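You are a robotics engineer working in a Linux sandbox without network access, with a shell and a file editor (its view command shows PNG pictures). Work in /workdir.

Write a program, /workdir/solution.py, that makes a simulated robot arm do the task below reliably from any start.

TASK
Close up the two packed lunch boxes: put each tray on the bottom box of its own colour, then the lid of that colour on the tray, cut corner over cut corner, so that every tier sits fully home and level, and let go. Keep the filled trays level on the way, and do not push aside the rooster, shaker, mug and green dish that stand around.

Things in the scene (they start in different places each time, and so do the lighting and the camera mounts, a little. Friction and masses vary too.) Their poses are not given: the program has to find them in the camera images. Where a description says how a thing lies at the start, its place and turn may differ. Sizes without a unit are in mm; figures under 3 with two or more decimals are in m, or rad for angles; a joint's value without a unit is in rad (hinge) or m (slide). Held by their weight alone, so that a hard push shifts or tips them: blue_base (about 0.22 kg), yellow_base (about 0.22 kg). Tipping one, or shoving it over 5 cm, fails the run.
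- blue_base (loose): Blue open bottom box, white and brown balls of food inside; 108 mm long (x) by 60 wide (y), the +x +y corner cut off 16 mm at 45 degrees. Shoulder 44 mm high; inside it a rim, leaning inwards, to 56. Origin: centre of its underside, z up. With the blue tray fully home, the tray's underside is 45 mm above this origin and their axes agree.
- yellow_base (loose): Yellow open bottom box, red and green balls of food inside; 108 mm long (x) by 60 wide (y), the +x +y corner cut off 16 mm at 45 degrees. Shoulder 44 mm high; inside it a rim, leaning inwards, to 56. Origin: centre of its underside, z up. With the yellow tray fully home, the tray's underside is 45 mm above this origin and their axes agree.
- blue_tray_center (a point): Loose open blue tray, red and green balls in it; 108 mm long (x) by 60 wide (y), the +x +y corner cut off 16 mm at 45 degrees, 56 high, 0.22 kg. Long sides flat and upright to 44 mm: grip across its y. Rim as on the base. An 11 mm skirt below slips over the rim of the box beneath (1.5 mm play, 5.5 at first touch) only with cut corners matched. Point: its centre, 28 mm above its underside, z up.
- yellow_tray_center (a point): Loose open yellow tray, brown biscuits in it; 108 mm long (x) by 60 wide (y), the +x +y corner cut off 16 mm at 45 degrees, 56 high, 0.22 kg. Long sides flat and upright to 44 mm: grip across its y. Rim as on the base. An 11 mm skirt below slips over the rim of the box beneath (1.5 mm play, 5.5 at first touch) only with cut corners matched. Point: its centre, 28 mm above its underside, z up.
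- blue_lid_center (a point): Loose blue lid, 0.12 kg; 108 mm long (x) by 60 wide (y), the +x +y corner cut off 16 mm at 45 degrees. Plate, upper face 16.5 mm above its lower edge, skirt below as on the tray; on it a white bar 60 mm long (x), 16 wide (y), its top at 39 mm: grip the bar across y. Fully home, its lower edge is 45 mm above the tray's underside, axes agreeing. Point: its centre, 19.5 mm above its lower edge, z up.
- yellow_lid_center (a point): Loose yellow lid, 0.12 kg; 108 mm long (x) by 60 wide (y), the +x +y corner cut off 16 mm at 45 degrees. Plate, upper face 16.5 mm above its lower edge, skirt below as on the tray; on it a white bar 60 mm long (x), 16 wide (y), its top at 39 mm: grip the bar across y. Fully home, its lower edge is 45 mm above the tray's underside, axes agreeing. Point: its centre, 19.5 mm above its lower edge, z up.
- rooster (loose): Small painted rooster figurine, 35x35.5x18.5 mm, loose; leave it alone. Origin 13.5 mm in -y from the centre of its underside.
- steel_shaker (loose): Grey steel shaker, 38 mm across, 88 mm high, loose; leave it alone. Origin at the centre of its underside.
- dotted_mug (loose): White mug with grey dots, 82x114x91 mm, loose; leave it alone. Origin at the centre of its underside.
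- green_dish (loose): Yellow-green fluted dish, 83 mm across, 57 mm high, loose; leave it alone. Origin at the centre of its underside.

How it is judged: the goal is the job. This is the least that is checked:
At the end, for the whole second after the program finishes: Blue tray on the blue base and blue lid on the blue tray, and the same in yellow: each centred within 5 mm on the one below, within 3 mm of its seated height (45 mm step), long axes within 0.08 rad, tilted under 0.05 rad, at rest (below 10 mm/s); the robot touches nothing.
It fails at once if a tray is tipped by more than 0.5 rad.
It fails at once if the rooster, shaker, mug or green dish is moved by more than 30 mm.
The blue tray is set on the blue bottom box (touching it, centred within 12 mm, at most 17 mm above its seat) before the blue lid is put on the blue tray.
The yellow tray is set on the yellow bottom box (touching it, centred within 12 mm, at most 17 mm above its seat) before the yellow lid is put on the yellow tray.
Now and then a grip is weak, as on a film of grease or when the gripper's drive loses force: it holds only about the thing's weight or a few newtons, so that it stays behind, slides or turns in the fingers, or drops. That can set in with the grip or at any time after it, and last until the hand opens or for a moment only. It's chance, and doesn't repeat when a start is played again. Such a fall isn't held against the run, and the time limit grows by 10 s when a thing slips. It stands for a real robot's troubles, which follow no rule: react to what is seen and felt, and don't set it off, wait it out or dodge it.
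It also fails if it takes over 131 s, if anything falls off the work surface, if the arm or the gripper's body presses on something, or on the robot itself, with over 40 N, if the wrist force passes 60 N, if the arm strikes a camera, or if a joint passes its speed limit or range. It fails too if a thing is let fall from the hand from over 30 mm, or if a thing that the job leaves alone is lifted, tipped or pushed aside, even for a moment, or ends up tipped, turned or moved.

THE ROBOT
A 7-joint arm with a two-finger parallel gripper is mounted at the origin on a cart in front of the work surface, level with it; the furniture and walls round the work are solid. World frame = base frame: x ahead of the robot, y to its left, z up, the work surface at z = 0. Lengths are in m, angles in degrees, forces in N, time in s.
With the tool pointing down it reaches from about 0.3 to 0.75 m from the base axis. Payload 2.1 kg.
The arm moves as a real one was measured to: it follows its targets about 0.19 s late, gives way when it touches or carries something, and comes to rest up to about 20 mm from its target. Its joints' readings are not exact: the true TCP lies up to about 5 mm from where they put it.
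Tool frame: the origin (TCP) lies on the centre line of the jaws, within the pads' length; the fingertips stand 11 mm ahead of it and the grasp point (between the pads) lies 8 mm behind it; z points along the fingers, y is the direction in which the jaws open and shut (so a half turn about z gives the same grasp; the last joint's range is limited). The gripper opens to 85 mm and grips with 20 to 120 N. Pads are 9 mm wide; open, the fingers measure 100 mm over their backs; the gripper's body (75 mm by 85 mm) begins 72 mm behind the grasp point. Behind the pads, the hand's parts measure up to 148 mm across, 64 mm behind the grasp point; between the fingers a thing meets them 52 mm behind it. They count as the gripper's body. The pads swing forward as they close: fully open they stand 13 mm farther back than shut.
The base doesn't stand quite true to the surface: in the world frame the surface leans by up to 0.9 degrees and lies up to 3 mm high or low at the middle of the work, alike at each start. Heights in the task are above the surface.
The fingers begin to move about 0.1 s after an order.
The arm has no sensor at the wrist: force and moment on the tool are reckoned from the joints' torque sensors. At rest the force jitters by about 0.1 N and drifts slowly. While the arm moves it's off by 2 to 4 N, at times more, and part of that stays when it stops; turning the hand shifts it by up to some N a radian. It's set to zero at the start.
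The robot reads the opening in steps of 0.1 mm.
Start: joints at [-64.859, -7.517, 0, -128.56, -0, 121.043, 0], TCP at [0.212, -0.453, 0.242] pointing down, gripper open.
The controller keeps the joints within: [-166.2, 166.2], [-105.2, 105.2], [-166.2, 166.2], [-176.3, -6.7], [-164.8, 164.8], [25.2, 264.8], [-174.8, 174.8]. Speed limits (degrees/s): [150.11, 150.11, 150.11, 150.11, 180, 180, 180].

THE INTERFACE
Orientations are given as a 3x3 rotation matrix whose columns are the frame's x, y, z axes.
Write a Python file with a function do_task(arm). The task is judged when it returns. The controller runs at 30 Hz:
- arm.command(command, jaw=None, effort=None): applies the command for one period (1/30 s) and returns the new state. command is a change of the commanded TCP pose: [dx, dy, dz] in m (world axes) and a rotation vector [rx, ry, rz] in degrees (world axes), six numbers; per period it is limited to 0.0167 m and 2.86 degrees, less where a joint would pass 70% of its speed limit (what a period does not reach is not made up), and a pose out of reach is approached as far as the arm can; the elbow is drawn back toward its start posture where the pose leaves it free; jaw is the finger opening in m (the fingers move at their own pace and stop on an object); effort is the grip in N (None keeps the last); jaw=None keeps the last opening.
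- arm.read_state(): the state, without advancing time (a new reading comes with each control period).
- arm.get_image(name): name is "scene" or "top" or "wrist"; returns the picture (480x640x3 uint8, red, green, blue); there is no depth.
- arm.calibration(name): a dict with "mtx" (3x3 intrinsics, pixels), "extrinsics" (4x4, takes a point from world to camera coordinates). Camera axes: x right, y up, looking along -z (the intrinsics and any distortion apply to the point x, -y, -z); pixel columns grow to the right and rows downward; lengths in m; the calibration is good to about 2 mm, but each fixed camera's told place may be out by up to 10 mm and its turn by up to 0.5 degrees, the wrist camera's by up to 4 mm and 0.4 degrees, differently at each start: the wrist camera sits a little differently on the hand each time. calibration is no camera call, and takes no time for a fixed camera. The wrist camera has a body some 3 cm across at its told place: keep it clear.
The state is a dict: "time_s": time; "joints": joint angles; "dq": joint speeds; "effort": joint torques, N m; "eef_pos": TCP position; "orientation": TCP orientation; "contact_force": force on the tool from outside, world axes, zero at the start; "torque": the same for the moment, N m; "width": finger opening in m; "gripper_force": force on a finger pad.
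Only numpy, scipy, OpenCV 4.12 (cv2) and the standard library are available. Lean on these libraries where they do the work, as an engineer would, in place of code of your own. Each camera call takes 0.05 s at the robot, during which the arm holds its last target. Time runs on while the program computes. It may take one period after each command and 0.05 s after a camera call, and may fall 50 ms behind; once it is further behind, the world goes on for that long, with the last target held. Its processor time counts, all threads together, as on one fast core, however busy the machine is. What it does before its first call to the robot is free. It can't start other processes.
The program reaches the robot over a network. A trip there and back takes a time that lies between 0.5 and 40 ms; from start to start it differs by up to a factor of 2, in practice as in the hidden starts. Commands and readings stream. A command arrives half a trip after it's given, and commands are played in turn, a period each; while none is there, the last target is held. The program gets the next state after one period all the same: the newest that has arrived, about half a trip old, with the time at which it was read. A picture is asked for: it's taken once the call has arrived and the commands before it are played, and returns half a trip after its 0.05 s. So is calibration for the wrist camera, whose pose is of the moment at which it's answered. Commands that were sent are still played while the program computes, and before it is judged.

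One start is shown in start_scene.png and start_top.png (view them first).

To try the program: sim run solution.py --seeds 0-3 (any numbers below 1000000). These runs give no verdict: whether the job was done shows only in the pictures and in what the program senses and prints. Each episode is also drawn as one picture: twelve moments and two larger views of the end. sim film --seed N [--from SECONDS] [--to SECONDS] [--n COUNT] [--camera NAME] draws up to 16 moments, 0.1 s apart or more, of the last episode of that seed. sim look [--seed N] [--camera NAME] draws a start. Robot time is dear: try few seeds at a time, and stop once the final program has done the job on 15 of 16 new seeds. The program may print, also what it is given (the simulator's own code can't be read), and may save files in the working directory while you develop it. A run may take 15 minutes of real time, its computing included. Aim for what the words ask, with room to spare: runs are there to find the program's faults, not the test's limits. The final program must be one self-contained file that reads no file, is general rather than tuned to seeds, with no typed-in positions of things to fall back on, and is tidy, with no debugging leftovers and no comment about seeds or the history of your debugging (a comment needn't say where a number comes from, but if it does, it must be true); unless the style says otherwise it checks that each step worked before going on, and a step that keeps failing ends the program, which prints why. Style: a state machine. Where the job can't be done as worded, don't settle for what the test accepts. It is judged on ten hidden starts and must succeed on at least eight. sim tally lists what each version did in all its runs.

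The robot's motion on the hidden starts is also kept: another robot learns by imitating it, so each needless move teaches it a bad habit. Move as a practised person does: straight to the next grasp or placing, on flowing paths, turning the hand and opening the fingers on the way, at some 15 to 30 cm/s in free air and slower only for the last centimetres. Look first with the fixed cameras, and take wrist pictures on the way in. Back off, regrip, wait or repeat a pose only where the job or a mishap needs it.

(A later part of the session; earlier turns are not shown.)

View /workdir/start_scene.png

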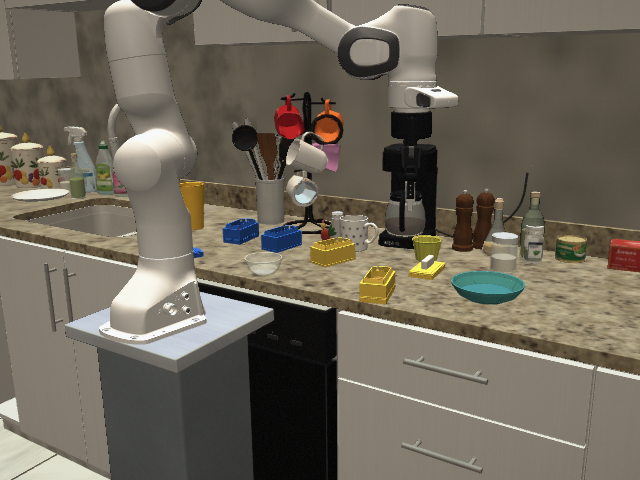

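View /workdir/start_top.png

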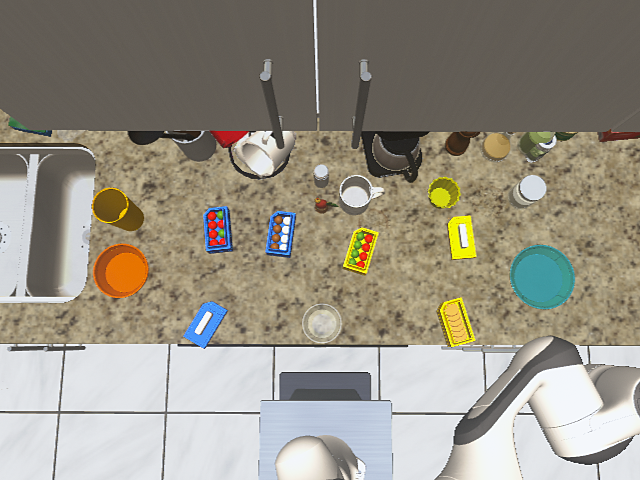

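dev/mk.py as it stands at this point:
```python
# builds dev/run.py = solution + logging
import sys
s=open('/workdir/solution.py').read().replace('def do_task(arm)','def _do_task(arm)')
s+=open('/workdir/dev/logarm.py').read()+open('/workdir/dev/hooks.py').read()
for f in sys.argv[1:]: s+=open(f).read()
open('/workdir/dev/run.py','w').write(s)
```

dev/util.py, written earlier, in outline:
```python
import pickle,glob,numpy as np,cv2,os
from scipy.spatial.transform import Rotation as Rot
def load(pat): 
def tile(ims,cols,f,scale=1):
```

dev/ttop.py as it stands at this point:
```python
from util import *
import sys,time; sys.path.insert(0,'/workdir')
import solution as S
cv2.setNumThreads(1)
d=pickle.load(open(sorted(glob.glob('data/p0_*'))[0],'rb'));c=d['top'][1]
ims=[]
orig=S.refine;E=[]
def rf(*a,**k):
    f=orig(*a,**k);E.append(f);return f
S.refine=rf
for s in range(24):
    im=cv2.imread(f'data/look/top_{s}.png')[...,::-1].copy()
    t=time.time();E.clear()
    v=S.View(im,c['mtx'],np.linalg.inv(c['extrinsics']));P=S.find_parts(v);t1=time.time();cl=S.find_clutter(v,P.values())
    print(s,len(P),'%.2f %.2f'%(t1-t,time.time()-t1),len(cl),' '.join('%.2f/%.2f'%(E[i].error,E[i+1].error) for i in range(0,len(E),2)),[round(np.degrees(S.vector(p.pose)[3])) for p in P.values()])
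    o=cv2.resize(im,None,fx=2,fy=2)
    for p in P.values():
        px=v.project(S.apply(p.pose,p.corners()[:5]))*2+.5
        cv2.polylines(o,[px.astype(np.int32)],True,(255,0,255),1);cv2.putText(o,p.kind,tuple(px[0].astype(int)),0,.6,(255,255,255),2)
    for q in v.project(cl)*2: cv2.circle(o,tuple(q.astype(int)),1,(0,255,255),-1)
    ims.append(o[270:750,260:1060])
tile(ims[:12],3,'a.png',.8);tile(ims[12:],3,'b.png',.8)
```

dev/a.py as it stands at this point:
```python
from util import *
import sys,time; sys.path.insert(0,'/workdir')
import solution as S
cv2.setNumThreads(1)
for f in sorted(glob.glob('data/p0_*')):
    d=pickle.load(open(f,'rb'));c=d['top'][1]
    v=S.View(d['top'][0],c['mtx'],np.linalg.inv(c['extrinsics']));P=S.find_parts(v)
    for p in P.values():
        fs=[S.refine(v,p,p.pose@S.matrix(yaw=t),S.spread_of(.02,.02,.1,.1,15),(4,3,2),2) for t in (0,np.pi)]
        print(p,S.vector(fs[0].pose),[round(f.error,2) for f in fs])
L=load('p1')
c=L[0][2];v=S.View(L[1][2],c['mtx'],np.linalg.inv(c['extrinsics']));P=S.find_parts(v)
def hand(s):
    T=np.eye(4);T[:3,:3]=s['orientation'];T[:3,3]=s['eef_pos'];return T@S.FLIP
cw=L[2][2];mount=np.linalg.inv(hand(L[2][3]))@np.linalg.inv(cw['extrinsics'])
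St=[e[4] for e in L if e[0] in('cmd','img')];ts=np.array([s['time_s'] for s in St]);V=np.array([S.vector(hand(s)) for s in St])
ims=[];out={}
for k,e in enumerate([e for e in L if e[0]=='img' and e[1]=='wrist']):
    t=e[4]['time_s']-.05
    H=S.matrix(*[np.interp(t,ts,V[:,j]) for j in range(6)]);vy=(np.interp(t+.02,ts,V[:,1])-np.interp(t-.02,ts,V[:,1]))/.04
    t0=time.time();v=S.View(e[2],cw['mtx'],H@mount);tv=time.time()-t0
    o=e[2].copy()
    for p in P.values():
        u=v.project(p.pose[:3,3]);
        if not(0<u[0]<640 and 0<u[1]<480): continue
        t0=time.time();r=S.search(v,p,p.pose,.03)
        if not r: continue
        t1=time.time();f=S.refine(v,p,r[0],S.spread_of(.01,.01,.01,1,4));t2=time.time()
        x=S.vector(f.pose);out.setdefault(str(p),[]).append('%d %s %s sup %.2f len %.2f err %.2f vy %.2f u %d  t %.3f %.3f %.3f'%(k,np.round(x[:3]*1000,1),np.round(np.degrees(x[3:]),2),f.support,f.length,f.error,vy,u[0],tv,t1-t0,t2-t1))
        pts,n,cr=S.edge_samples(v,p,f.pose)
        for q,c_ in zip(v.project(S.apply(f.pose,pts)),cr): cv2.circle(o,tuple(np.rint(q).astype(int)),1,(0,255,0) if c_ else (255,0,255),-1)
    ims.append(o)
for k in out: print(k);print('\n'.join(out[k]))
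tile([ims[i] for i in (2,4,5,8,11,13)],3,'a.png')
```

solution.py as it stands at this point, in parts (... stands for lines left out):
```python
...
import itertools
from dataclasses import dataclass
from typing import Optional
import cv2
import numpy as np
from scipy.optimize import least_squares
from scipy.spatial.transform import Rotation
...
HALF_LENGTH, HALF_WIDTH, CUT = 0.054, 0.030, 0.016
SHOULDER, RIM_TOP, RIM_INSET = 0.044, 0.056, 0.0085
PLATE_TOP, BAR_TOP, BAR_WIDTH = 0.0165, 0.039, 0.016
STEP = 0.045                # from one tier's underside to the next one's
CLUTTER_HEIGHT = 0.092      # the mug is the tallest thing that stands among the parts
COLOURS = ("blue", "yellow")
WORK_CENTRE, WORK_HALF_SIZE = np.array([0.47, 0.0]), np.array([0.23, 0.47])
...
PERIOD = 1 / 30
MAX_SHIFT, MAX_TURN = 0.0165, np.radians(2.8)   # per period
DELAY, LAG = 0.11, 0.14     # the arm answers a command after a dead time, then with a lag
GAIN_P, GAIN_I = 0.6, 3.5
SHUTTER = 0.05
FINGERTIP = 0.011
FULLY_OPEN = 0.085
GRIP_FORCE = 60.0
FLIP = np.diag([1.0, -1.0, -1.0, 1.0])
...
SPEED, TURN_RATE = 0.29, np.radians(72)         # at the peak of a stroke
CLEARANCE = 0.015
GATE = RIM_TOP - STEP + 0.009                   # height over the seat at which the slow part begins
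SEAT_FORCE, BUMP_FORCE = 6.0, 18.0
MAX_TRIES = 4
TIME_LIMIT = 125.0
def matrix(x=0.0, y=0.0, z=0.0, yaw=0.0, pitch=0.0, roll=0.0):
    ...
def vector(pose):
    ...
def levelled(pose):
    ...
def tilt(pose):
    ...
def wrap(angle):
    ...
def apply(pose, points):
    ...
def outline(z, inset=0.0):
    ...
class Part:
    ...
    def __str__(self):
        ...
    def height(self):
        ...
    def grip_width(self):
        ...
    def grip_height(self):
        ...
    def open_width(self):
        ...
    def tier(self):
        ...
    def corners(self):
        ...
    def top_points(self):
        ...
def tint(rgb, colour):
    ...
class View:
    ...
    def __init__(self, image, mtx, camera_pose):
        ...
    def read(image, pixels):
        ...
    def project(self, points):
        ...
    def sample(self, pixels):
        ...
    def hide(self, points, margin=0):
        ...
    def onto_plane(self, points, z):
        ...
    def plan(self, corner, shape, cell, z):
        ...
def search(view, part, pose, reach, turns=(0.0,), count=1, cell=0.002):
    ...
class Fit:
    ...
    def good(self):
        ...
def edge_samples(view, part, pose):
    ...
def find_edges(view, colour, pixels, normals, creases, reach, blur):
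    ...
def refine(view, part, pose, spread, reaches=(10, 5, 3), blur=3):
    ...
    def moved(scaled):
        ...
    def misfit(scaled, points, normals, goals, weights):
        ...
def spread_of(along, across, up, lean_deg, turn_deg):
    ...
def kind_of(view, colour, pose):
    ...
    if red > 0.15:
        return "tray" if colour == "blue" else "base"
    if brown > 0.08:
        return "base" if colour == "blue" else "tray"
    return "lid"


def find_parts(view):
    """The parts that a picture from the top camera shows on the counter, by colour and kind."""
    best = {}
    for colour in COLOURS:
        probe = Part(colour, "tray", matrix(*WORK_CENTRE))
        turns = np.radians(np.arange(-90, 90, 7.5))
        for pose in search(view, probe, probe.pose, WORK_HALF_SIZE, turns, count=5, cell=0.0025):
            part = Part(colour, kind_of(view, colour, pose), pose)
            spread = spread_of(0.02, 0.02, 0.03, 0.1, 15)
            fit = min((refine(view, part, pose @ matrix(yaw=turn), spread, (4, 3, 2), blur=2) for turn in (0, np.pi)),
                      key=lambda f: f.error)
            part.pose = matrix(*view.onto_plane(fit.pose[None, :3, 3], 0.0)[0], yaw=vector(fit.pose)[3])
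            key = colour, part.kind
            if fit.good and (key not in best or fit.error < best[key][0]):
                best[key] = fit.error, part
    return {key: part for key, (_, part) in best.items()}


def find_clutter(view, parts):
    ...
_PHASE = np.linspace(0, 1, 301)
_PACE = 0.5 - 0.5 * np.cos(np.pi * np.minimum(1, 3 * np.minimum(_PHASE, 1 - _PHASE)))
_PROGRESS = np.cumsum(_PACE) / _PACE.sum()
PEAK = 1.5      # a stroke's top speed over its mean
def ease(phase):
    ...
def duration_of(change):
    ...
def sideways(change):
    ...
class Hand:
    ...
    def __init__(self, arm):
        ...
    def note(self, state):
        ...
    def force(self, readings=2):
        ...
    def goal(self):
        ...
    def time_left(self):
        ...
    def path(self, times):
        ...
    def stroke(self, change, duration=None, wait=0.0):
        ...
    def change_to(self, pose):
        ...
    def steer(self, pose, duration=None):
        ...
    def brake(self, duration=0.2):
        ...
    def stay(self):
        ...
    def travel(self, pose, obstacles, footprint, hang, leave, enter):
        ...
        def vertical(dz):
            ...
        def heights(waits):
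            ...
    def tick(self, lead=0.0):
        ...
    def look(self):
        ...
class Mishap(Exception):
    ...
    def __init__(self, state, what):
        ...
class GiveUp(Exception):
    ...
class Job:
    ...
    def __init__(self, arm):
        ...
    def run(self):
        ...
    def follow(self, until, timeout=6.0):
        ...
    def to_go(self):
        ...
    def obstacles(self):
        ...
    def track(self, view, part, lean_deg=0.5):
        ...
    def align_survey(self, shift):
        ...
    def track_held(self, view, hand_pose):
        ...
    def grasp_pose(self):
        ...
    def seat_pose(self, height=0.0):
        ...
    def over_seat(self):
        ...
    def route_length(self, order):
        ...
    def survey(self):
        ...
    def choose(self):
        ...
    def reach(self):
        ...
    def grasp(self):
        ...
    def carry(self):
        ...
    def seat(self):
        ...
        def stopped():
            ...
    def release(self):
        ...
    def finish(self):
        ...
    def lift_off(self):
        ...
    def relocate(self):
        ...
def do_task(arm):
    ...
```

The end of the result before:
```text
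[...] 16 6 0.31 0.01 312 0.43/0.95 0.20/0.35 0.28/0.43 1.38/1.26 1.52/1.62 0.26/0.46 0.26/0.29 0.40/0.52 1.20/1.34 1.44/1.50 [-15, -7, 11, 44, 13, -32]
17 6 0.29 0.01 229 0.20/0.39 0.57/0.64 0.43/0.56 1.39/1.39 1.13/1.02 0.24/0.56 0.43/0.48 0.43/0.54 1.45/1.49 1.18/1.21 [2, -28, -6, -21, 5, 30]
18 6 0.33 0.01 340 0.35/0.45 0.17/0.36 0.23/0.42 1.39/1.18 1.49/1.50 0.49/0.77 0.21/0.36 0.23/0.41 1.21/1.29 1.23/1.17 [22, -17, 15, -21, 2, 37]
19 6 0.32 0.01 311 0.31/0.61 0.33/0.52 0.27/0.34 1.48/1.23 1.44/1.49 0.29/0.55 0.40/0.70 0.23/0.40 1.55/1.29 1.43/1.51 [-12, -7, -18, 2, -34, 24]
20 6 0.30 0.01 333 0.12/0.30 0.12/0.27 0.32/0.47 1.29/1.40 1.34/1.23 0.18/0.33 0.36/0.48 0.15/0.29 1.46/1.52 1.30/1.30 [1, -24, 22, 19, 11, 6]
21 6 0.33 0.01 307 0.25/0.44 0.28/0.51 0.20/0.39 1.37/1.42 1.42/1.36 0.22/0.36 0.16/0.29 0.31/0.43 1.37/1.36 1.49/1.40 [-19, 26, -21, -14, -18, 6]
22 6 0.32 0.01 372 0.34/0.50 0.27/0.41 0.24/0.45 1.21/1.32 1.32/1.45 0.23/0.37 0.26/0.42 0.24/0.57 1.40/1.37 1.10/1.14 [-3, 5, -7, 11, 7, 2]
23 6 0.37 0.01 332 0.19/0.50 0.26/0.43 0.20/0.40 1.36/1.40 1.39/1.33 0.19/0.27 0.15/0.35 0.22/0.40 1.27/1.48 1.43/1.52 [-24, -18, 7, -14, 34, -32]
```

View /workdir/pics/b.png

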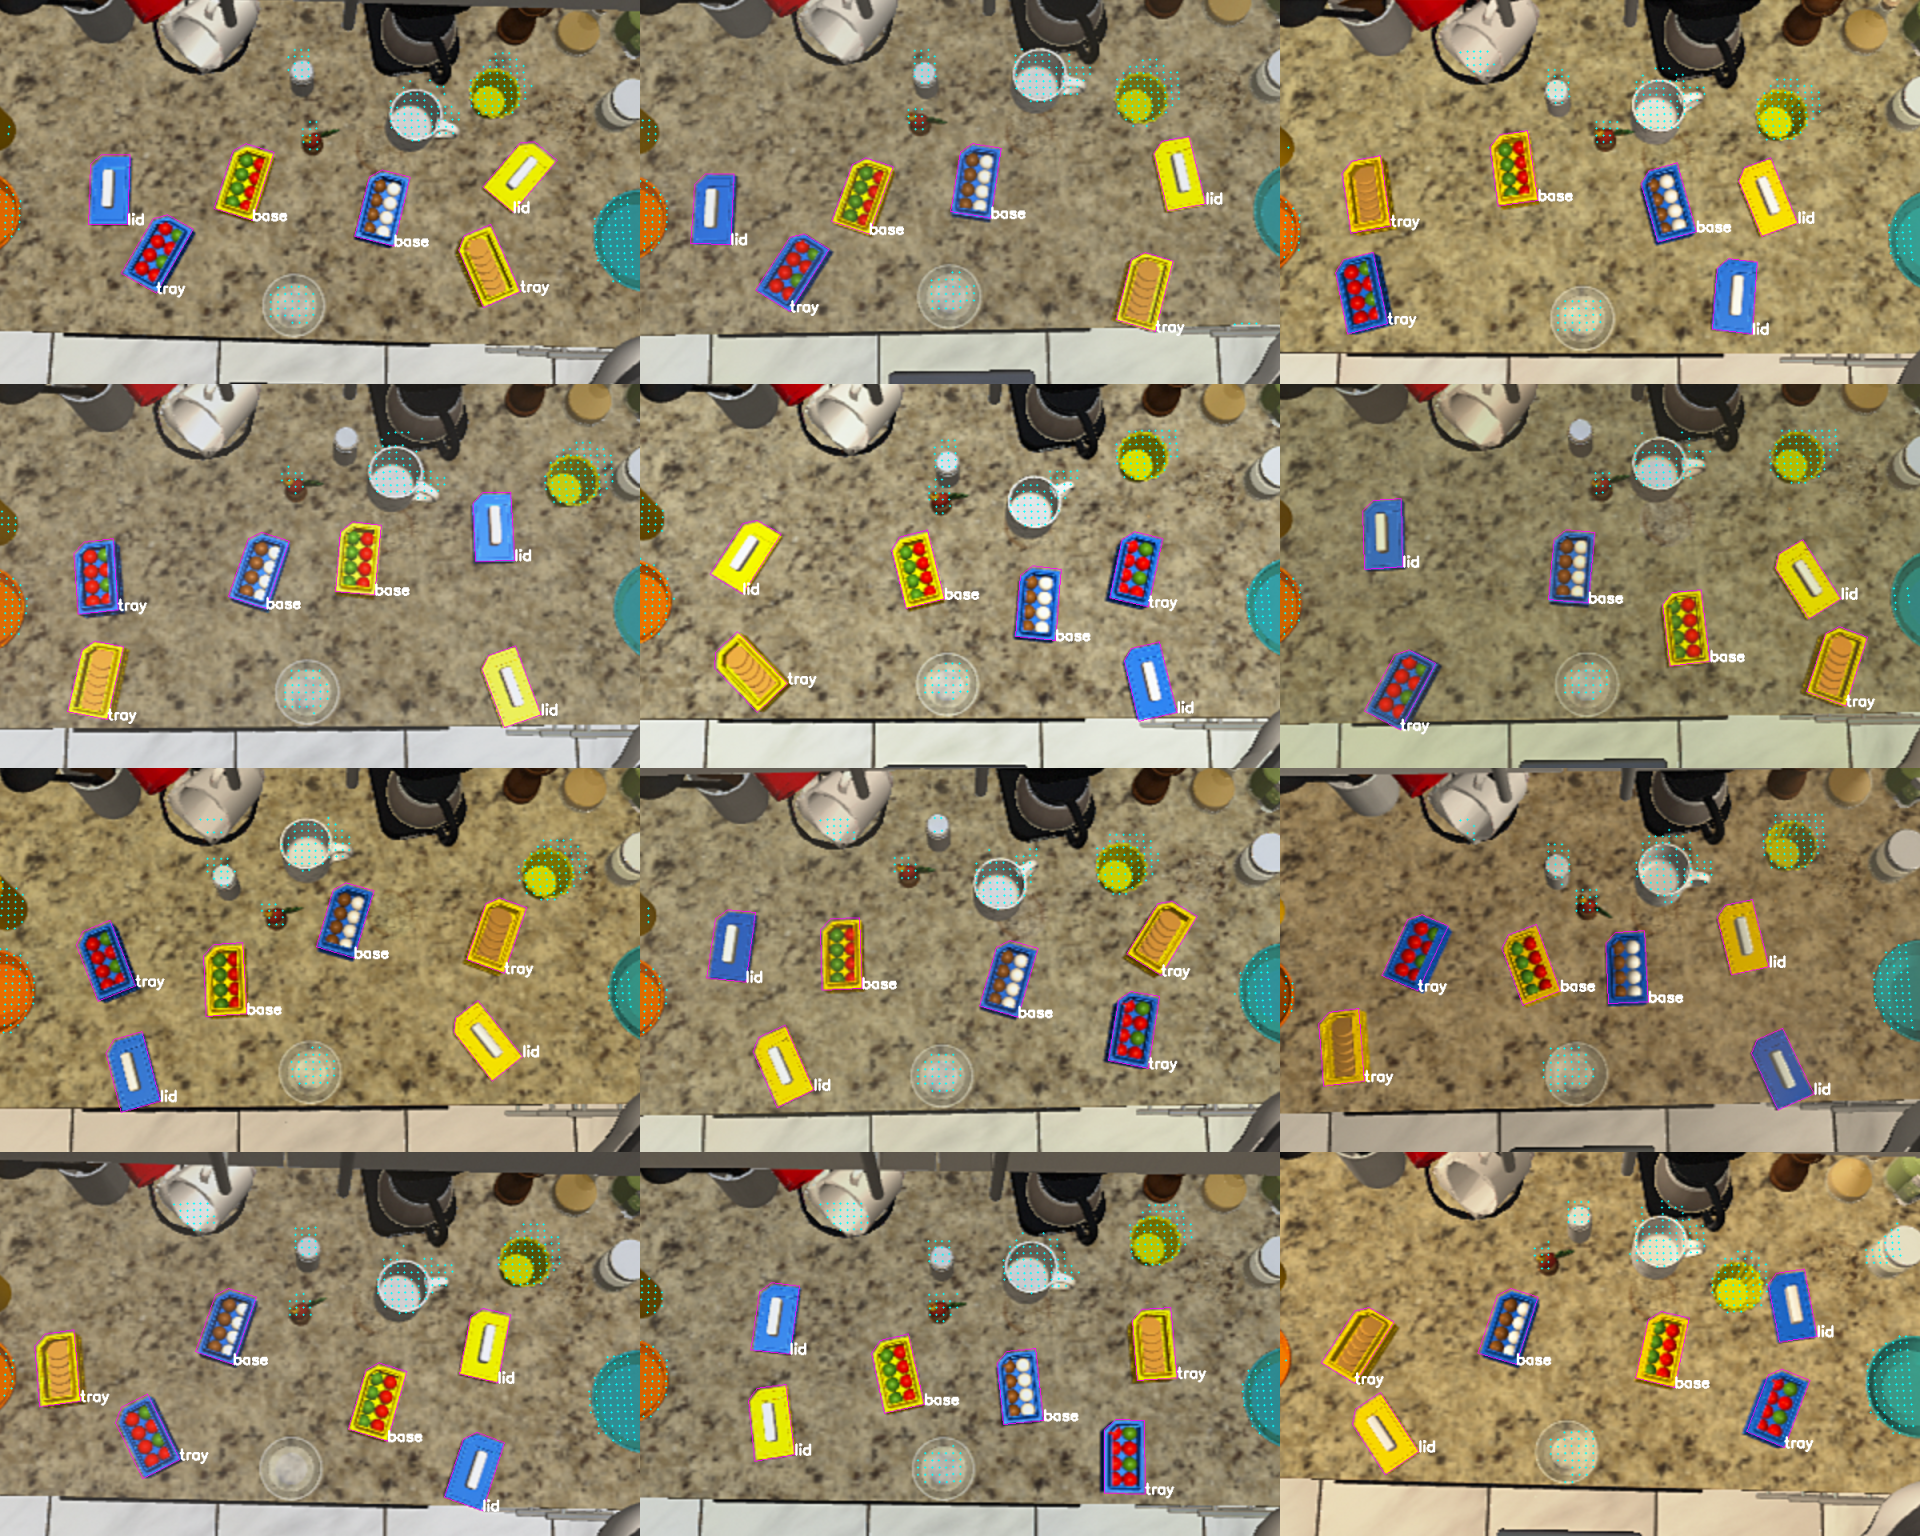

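```bash
cd /workdir; python3 - <<'E'
s=open('solution.py').read()
s=s.replace('''            spread = spread_of(0.02, 0.02, 0.03, 0.1, 15)
            fit = min((refine(view, part, pose @ matrix(yaw=turn), spread, (4, 3, 2), blur=2) for turn in (0, np.pi)),
                      key=lambda f: f.error)
''','''            spread = spread_of(0.02, 0.02, 0.03, 0.1, 15)
            pose = right_way_round(view, part, refine(view, part, pose, spread, (4, 3), blur=2).pose)
            fit = refine(view, part, pose, spread, (3, 2), blur=2)
''')
s=s.replace('''def find_parts(view):''','''def right_way_round(view, part, pose):
    """The pose or its half turn: whichever has the cut where the top face lacks its corner."""
    inward = np.array([(a, b) for a in range(1, 12) for b in range(1, 13 - a)]) / 1000
    corner = np.c_[[HALF_LENGTH, HALF_WIDTH] - inward, np.full(len(inward), part.corners()[0, 2])]
    poses = pose, pose @ matrix(yaw=np.pi)
    rgb, _ = view.sample(np.array([view.project(apply(p, corner)) for p in poses]))
    return poses[np.argmin(tint(rgb, part.colour)[0].mean(axis=1))]


def find_parts(view):''')
open('solution.py','w').write(s)
t=open('dev/ttop.py').read()
t=t.replace("' '.join('%.2f/%.2f'%(E[i].error,E[i+1].error) for i in range(0,len(E),2))","[cm(v2,p) for p in P.values()]").replace("t1=time.time();","t1=time.time();v2=S.View(im,c['mtx'],np.linalg.inv(c['extrinsics']));")
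t=t.replace("for s in range(24):","""def cm(view,part):
    inward = np.array([(a, b) for a in range(1, 12) for b in range(1, 13 - a)]) / 1000
    corner = np.c_[[S.HALF_LENGTH, S.HALF_WIDTH] - inward, np.full(len(inward), part.corners()[0, 2])]
    pose=S.refine(view,part,part.pose,S.spread_of(0.02, 0.02, 0.03, 0.1, 15),(3,2),2).pose
    rgb, _ = view.sample(np.array([view.project(S.apply(p, corner)) for p in (pose,pose@S.matrix(yaw=np.pi))]))
    return '%.2f/%.2f'%tuple(S.tint(rgb, part.colour)[0].mean(axis=1))
for s in range(24):""")
open('dev/ttop.py','w').write(t)
E
python3 dev/ttop.py; python3 dev/mk.py
```

```text
0 6 0.24 0.01 322 ['-0.00/1.34', '-0.07/1.31', '0.21/1.20', '-0.03/1.27', '0.04/1.29', '-0.05/1.43'] [-21, 7, 27, 8, 14, -31]
1 6 0.22 0.01 239 ['-0.05/1.22', '-0.05/1.33', '-0.05/1.42', '0.19/1.41', '-0.06/1.48', '-0.02/1.48'] [18, -5, -25, 43, -4, 17]
2 6 0.23 0.01 307 ['-0.03/1.18', '-0.06/1.15', '0.05/1.02', '-0.02/1.18', '-0.01/1.43', '-0.03/1.42'] [4, -16, 34, 0, -18, -19]
3 6 0.22 0.01 302 ['-0.04/1.12', '-0.03/1.21', '-0.05/1.20', '-0.02/1.30', '-0.02/1.15', '-0.02/1.49'] [3, -5, -20, -40, -14, 35]
4 6 0.20 0.01 290 ['-0.10/1.06', '-0.01/1.22', '0.20/1.18', '-0.04/1.55', '-0.08/1.64', '-0.11/1.58'] [-5, -16, 30, -12, 3, 10]
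5 6 0.25 0.01 343 ['-0.09/1.00', '-0.05/1.05', '-0.05/1.08', '-0.08/1.69', '-0.03/1.31', '-0.05/1.57'] [-2, -2, -9, 3, -18, 14]
6 6 0.22 0.01 294 ['-0.06/1.25', '-0.01/1.16', '-0.00/1.32', '-0.01/1.16', '0.04/1.32', '0.27/1.40'] [-36, -7, -20, -9, 16, 10]
7 6 0.25 0.01 286 ['-0.12/1.25', '-0.02/1.36', '-0.10/1.37', '-0.02/1.54', '-0.07/1.63', '-0.04/1.54'] [-11, -5, 23, 13, -40, -17]
8 6 0.25 0.01 304 ['-0.03/1.12', '-0.03/1.10', '-0.01/1.14', '-0.10/1.38', '0.46/1.44', '-0.06/1.52'] [12, -25, -25, -4, 32, -45]
9 6 0.26 0.01 339 ['-0.08/1.18', '-0.07/1.10', '-0.03/1.23', '-0.05/1.35', '-0.04/1.49', '0.12/1.41'] [-41, 10, -28, 15, -29, 31]
10 6 0.20 0.01 339 ['-0.01/1.27', '0.16/1.23', '-0.04/1.33', '-0.06/1.38', '-0.05/1.46', '-0.03/1.52'] [-14, -2, -19, 14, -13, 5]
11 6 0.23 0.01 283 ['-0.01/1.46', '-0.02/1.39', '0.06/1.34', '-0.01/1.53', '-0.06/1.57', '0.96/1.47'] [-21, 17, 16, -17, -15, 19]
12 6 0.31 0.01 316 ['-0.05/1.22', '-0.06/1.33', '-0.14/1.15', '-0.06/1.55', '0.27/1.39', '-0.03/1.58'] [-30, -1, -15, -18, 21, -42]
13 6 0.23 0.01 291 ['-0.01/1.26', '-0.02/1.14', '-0.04/1.17', '-0.04/1.35', '0.07/1.33', '-0.06/1.24'] [-2, -10, -33, -20, 10, -17]
14 6 0.24 0.01 304 ['-0.04/1.22', '-0.05/1.31', '-0.06/1.38', '-0.04/1.33', '-0.07/1.37', '0.03/1.28'] [14, -7, 13, 7, 9, 20]
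15 6 0.22 0.01 271 ['0.00/1.06', '-0.04/1.05', '-0.03/1.22', '-0.05/0.91', '0.07/0.70', '-0.03/1.10'] [-19, 0, 5, -7, 18, -12]
16 6 0.37 0.01 312 ['-0.02/1.09', '-0.10/1.07', '0.03/1.11', '0.01/1.52', '-0.08/1.48', '-0.06/1.55'] [-15, -7, 11, 44, 13, -32]
17 6 0.23 0.01 229 ['-0.01/1.19', '-0.01/1.01', '0.00/1.07', '-0.02/1.49', '-0.04/1.37', '0.19/1.34'] [2, -28, -6, -21, 5, 30]
18 6 0.27 0.01 340 ['-0.03/1.40', '-0.01/1.23', '-0.05/1.51', '-0.02/1.31', '-0.06/1.58', '0.04/1.37'] [21, -17, 15, -21, 2, 37]
19 6 0.23 0.01 311 ['-0.06/1.05', '-0.04/1.12', '-0.06/1.08', '-0.04/1.57', '-0.04/1.45', '-0.03/1.61'] [-12, -7, -18, 2, -34, 24]
20 6 0.24 0.01 333 ['-0.07/1.23', '-0.05/1.38', '0.08/1.10', '-0.06/1.50', '-0.05/1.22', '-0.04/1.54'] [1, -24, 22, 19, 11, 6]
21 6 0.22 0.01 307 ['-0.02/0.98', '-0.05/1.09', '-0.01/1.14', '-0.06/1.53', '-0.02/1.47', '-0.03/1.60'] [-19, 27, -21, -14, -18, 6]
22 6 0.25 0.01 372 ['0.11/1.10', '-0.06/1.11', '-0.02/1.28', '-0.01/1.58', '-0.05/1.58', '-0.06/1.55'] [-3, 5, -7, 11, 8, 2]
23 6 0.24 0.01 332 ['-0.05/1.37', '-0.07/1.32', '-0.09/1.29', '-0.05/1.40', '-0.01/1.46', '-0.04/1.40'] [-24, -18, 7, -14, 34, -32]
```

```bash
cd /workdir; sim run dev/run.py --seeds 1
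```

```text
seed 1: ran (3.89 s, 0.2 s of it while the program computed)
  peaks (forces smoothed over 0.04 s; joint_speed as a share of its limit): {'wrist_N': 48.72, 'joint_speed': 0.22}
  printed:
    2.6 s: yellow tray met something on the way
    Stopped: todo.
    LOG /workdir/data/run_15527_1521.pkl
seed 1 drawn, picture: /workdir/pics/film_4_1.png
1 run
```

```bash
cd /workdir; cat > dev/show.py <<'E'
from util import *
import sys
L=load(sys.argv[1] if len(sys.argv)>1 else 'run')
t0,t1=(float(sys.argv[2]),float(sys.argv[3])) if len(sys.argv)>3 else (0,999)
R=[e for e in L if e[:2]==('note','ref') and t0<=e[2]<=t1] if 0 else [e for e in L if e[0]=='note' and e[1]=='ref' and t0<=e[2]<=t1]
t=np.array([e[2] for e in R]);ref=np.array([e[3] for e in R]);at=np.array([e[4] for e in R]);sent=np.array([e[5] for e in R])
C=[e[4] for e in L if e[0]=='cmd' and t0<=e[4]['time_s']<=t1];tc=[s['time_s'] for s in C]
v=np.gradient(at[:,:3],t+np.arange(len(t))*1e-9,axis=0)
plot([('z ref/at/sent',t,np.c_[ref[:,2],at[:,2],sent[:,2]]),('vel',t,np.c_[v,np.linalg.norm(v,axis=1)]),('err mm',t,(at-ref)[:,:3]*1000),('err deg ypr',t,np.degrees(at-ref)[:,3:]),('F',tc,[s['contact_force'] for s in C]),('w,gf',tc,[(s['width']*1000,s['gripper_force']) for s in C])],'b.png',W=1800,H=200)
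ims=[];on=False
def f6(T): return '%s %s'%(np.round(T[:3,3]*1000,1),np.round(Rot.from_matrix(T[:3,:3]).as_euler('ZYX',degrees=True),1))
for e in L:
    if e[0]=='img':
        on=e[1]=='wrist' and t0<=e[4]['time_s']<=t1
        if on: ims.append(e[2].copy());cv2.putText(ims[-1],'%.2f'%e[4]['time_s'],(5,25),0,.9,(255,255,255),2);print(' img %.2f'%e[4]['time_s'],np.round(e[4]['eef_pos']*1000))
    if e[0]=='note' and e[1]=='state' and t0<=e[3]<=t1: print('%.2f'%e[3],e[2],e[4])
    if e[0]=='note' and e[1]=='fit' and on:
        _,_,n,p0,p,sup,ln,err,P,cs=e;print('     ',n,f6(p),'sup %.2f len %.2f err %.2f'%(sup,ln,err))
        w=cs@p[:3,:3].T+p[:3,3];h=w@P[:,:3].T+P[:,3];px=np.rint(h[:,:2]/h[:,2:]).astype(np.int32)
        for a in (0,5): cv2.polylines(ims[-1],[px[a:a+5]],True,(255,0,255) if sup>.6 else (255,0,0),1)
if ims: tile(ims[:24],4 if len(ims)>6 else 3,'a.png',.75 if len(ims)>6 else 1)
E
python3 dev/show.py
```

View /workdir/pics/b.png

View /workdir/pics/film_4_1.png

```text
0.00 survey None
0.31 choose None
0.31 reach yellow tray
 img 1.98 [ 510. -264.  115.]
      yellow tray [ 550.4 -268.7    5.4] [16.2 -0.4 -0.9] sup 1.00 len 0.42 err 0.34
 img 2.38 [ 549. -273.   90.]
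      yellow tray [ 550.2 -267.3    5.7] [16.2 -0.4 -1.1] sup 1.00 len 0.41 err 0.14
2.58 relocate yellow tray
```

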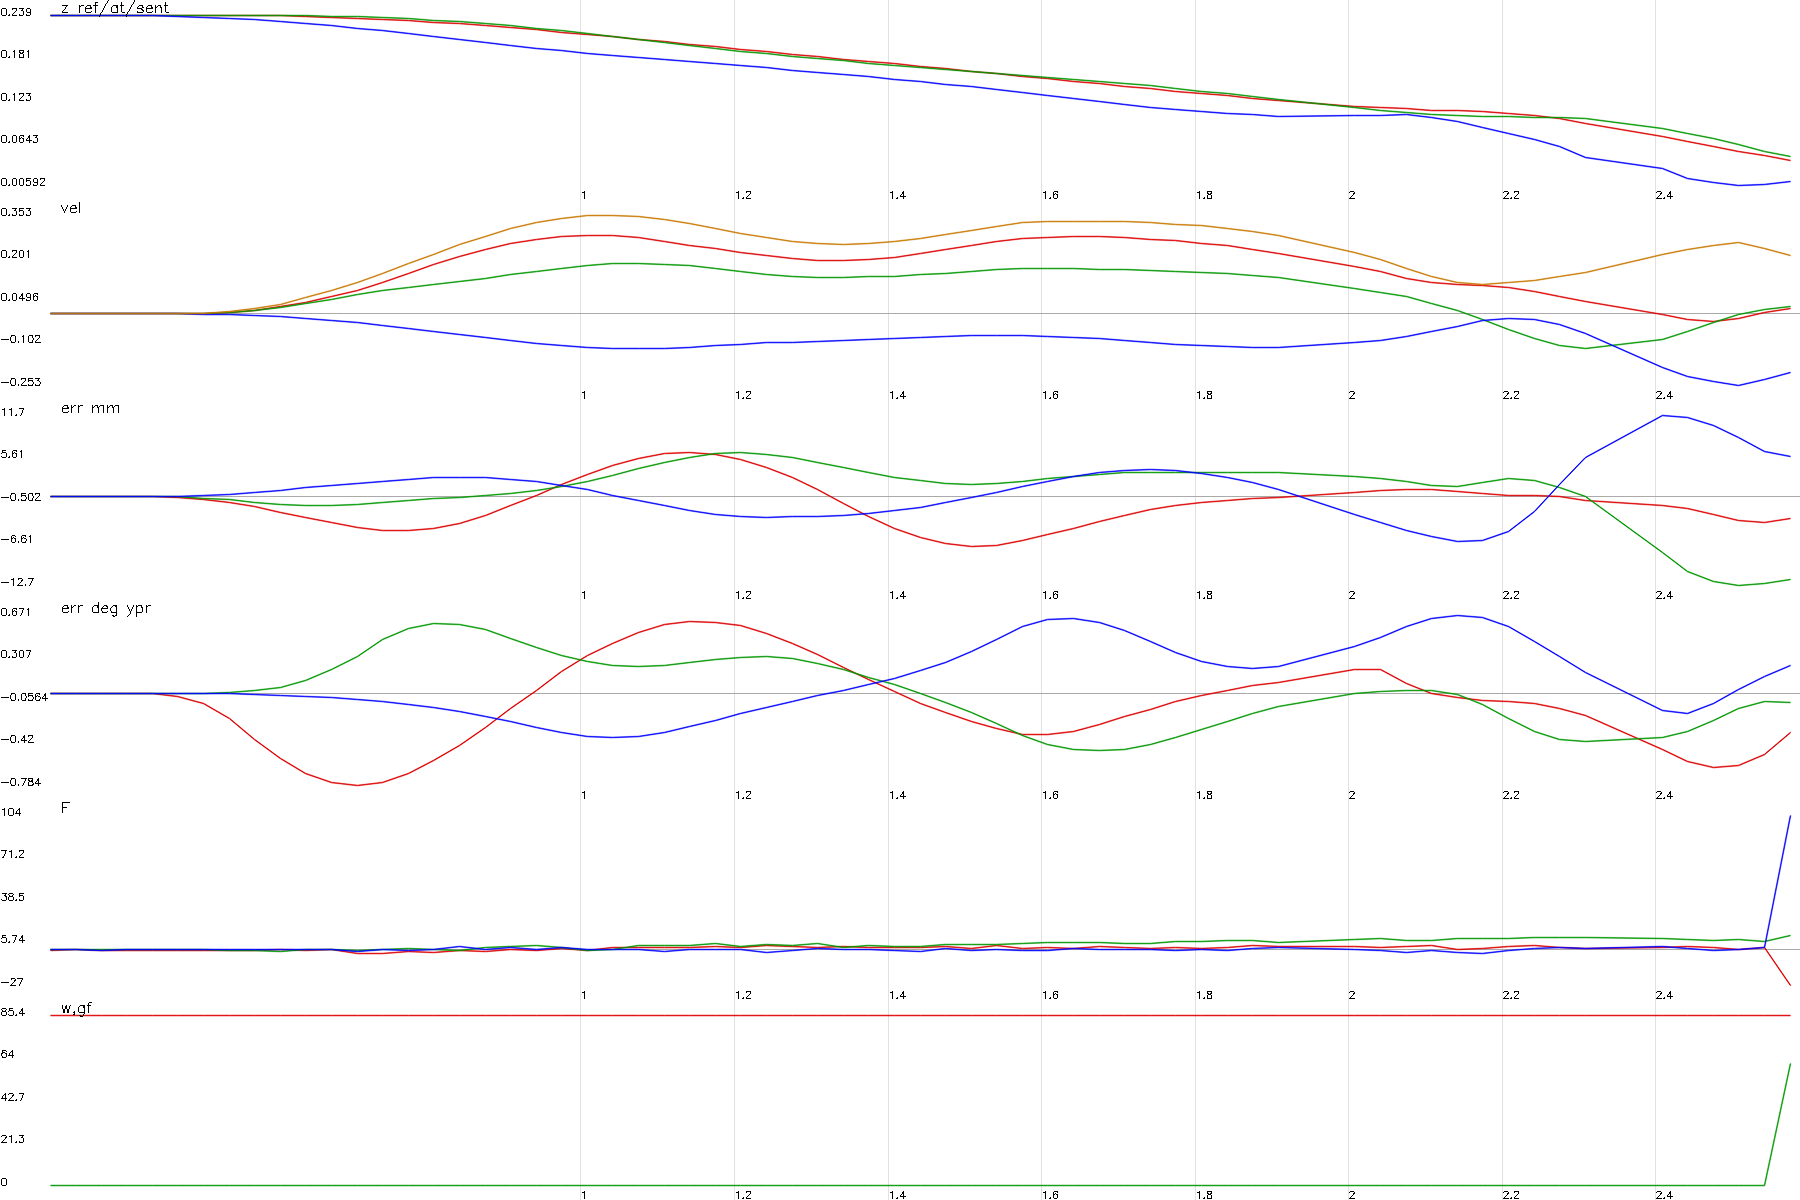

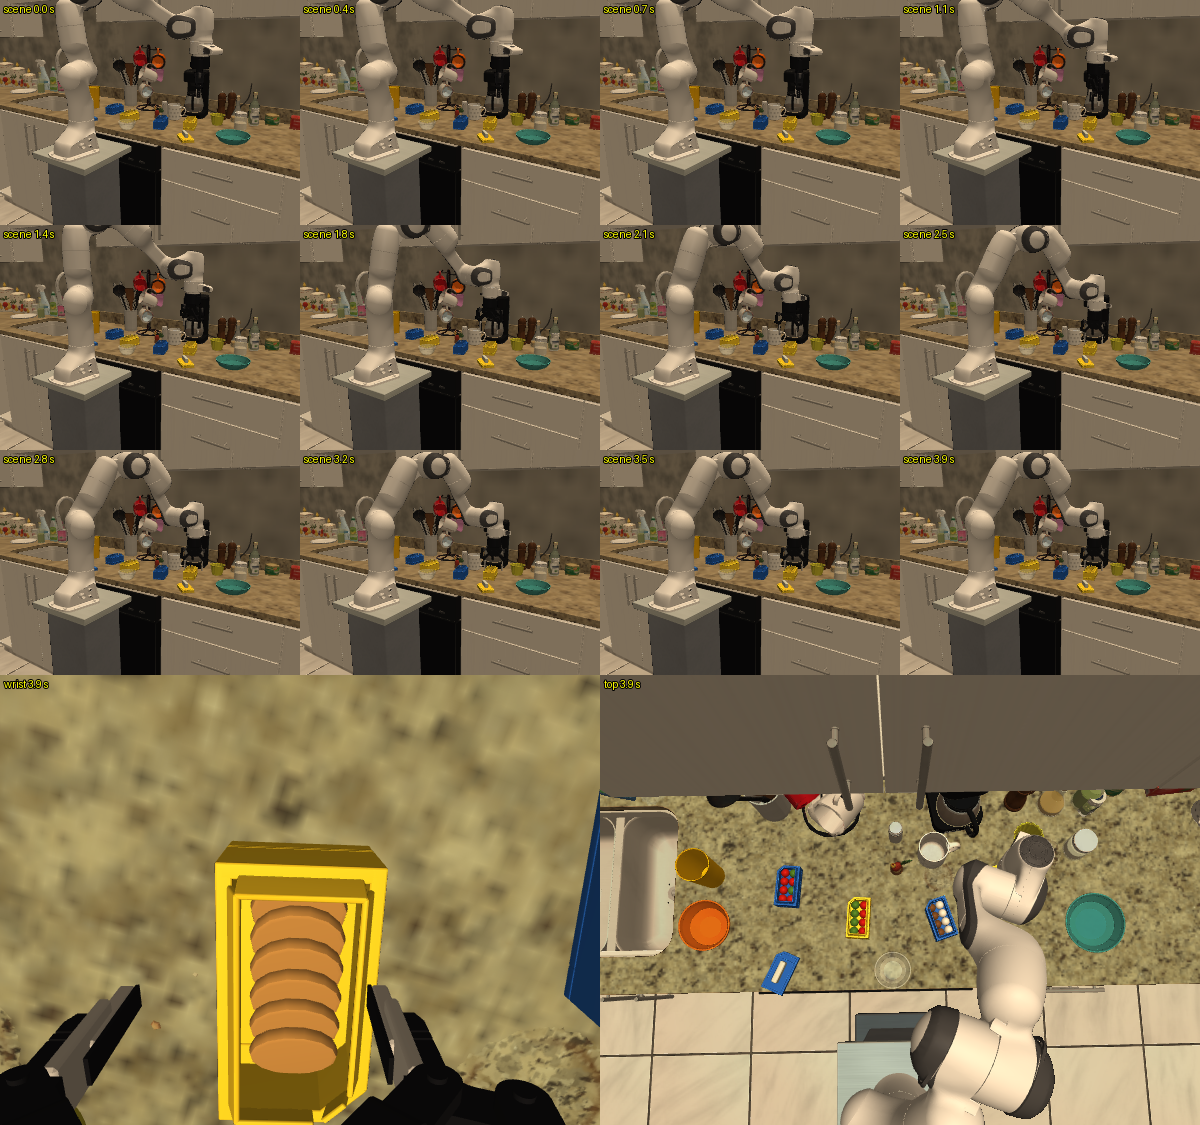

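```bash
cd /workdir; cat > dev/sysid.py <<'E'
from util import *
import sys
DH=[(0,.333,0),(0,0,-90),(0,.316,90),(.0825,0,90),(-.0825,.384,-90),(0,0,90),(.088,0,90)]
MASS=[4.97,.65,3.23,3.59,1.23,1.67,.74+1.1];COM=[(0,0,-.05),(0,-.03,0),(.027,.039,-.067),(-.053,.104,.027),(-.012,.041,-.038),(.06,-.014,-.01),(0,0,.13)]
def kin(q):
    T=np.eye(4);Ts=[]
    for (a,d,al),th in zip(DH,q):
        A=np.eye(4);A[:3,:3]=Rot.from_euler('XZ',[np.radians(al),th]).as_matrix();A[:3,3]=[a,-d*np.sin(np.radians(al)),d*np.cos(np.radians(al))];T=T@A;Ts.append(T)
    Ts=np.array(Ts);o=Ts[:,:3,3];z=Ts[:,:3,2];p=o[6]+z[6]*.2874
    J=np.vstack([np.cross(z,p-o).T,z.T]);M=np.eye(7)*.1
    for i in range(7):
        c=Ts[i,:3,:3]@COM[i]+o[i];Jv=np.cross(z,c-o).T;Jv[:,i+1:]=0;Jw=z.T.copy();Jw[:,i+1:]=0;M+=MASS[i]*Jv.T@Jv+.015*Jw.T@Jw
    return J,M
def prep(L,tmax=999):
    s0=[e for e in L if e[0]=='state'][0][1]
    C=[e for e in L if e[0]=='cmd' and e[4]['time_s']<tmax]
    t=np.array([e[4]['time_s'] for e in C]);p=np.array([e[4]['eef_pos'] for e in C]);c=s0['eef_pos']+np.cumsum([e[1][:3] for e in C],0)
    q=np.radians([e[4]['joints'] for e in C]);dq=np.radians([e[4]['dq'] for e in C])
    tt=np.ravel(np.c_[t-1/30+1e-4,t]);cc=np.stack([np.vstack([c[:1],c[:-1]]),c],1).reshape(-1,3)
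    JM=[kin(x) for x in q];J=np.array([a for a,b in JM]);M=np.array([b for a,b in JM])
    return dict(t=t,p=p,q=q,dq=dq,tt=np.maximum.accumulate(tt),cc=cc,J=J[:,:3],M=M,ddq=np.gradient(dq,t,axis=0))
if __name__=='__main__':
  Ds=[prep(load('p1')),prep(load('run_15527'),2.55)]
  for d in (0,.02,.04,.06,.08,.1):
   for mode in ('joint','cart','scalar'):
    As=[];ys=[]
    for D in Ds:
        t,J,dq,q=D['t'],D['J'],D['dq'],D['q']
        sg=np.zeros_like(q)
        for i in range(1,len(q)):
            x=q[i]-q[i-1];sg[i]=sg[i-1]+(np.sign(x)-sg[i-1])*(1-np.exp(-abs(x)/0.001))
        cd=np.array([np.interp(t-d,D['tt'],D['cc'][:,k]) for k in range(3)]).T
        col=lambda X:(J*X[:,None,:]).reshape(-1,7)[:,:6]
        v=np.einsum('nij,nj->ni',J,dq);a=np.gradient(v,t,axis=0)
        if mode=='joint': A=np.c_[col(dq),col(np.einsum('nij,nj->ni',D['M'],D['ddq']))]
        elif mode=='cart':
            r=D['p']*[1,1,0];r/=np.linalg.norm(r,axis=1,keepdims=True);B=[r,np.cross([0,0,1],r),0*r+[0,0,1]]
            A=np.array([(bo*(X*bi).sum(1,keepdims=True)).ravel() for X in (v,a) for bo,bi in [(B[0],B[0]),(B[1],B[1]),(B[2],B[2]),(B[0],B[2]),(B[2],B[0])]]).T
        else: A=np.c_[v.ravel(),a.ravel()]
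        As.append(np.c_[A,col(sg),np.tile(np.eye(3),(len(t),1))]);ys.append((cd-D['p']).ravel())
    A=np.vstack(As);y=np.concatenate(ys);x=np.linalg.lstsq(A,y,rcond=None)[0];print(d,mode,'%.2f'%(np.std(A@x-y)*1000),np.round(x,3))
E
python3 dev/sysid.py
```

```text
0 joint 4.09 [ 0.169  0.244  0.177  0.249 -0.099  0.284 -0.022  0.007  0.035  0.005 -0.051  0.093  0.003  0.001 -0.001  0.002  0.031  0.009  0.002  0.002  0.   ]
0 cart 3.04 [ 0.261  0.174  0.199 -0.03  -0.032  0.023  0.019  0.025 -0.    -0.008  0.003  0.    -0.     0.003  0.025  0.009  0.002  0.002 -0.   ]
0 scalar 4.01 [ 0.216  0.019 -0.002  0.001 -0.006  0.003  0.023  0.01   0.003  0.002  0.   ]
0.02 joint 3.70 [ 0.153  0.229  0.159  0.233 -0.085  0.267 -0.02   0.006  0.032  0.004 -0.033  0.074  0.002  0.001 -0.001  0.003  0.029  0.009  0.002  0.002  0.   ]
0.02 cart 2.73 [ 0.244  0.157  0.186 -0.029 -0.032  0.019  0.016  0.022 -0.001 -0.008  0.003  0.    -0.     0.003  0.024  0.01   0.002  0.002 -0.   ]
0.02 scalar 3.75 [ 0.2    0.016 -0.003  0.001 -0.007  0.003  0.022  0.01   0.003  0.002  0.   ]
0.04 joint 3.37 [ 0.137  0.213  0.141  0.216 -0.074  0.249 -0.019  0.006  0.029  0.003 -0.022  0.057  0.002  0.    -0.001  0.003  0.027  0.01   0.002  0.002  0.   ]
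0.04 cart 2.50 [ 0.227  0.141  0.171 -0.027 -0.033  0.015  0.014  0.019 -0.001 -0.008  0.002  0.    -0.     0.003  0.022  0.01   0.002  0.003 -0.   ]
0.04 scalar 3.56 [ 0.184  0.013 -0.003  0.001 -0.007  0.003  0.02   0.011  0.002  0.002  0.   ]
0.06 joint 3.11 [ 0.121  0.197  0.123  0.198 -0.067  0.231 -0.018  0.005  0.027  0.002 -0.023  0.041  0.001  0.    -0.001  0.003  0.026  0.01   0.002  0.002  0.   ]
0.06 cart 2.34 [ 0.209  0.124  0.156 -0.026 -0.034  0.012  0.011  0.017 -0.001 -0.007  0.002 -0.    -0.001  0.003  0.021  0.011  0.002  0.003  0.   ]
0.06 scalar 3.42 [ 0.167  0.011 -0.004  0.001 -0.007  0.003  0.019  0.011  0.002  0.002  0.   ]
0.08 joint 2.92 [ 0.104  0.181  0.106  0.181 -0.064  0.213 -0.018  0.005  0.025  0.001 -0.029  0.027  0.001  0.    -0.001  0.003  0.026  0.01   0.002  0.002  0.   ]
0.08 cart 2.25 [ 0.191  0.107  0.14  -0.025 -0.034  0.009  0.009  0.014 -0.001 -0.006  0.001 -0.    -0.001  0.003  0.02   0.011  0.002  0.003  0.   ]
0.08 scalar 3.33 [ 0.15   0.008 -0.005  0.001 -0.007  0.003  0.018  0.011  0.002  0.002  0.   ]
0.1 joint 2.81 [ 0.087  0.164  0.089  0.162 -0.063  0.195 -0.017  0.004  0.023  0.    -0.038  0.014  0.001  0.    -0.001  0.003  0.025  0.01   0.002  0.002  0.001]
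0.1 cart 2.23 [ 0.172  0.089  0.124 -0.024 -0.035  0.006  0.007  0.012 -0.001 -0.006  0.001 -0.    -0.001  0.003  0.019  0.011  0.002  0.003  0.   ]
0.1 scalar 3.28 [ 0.133  0.006 -0.005  0.001 -0.007  0.003  0.018  0.011  0.002  0.002  0.   ]
```

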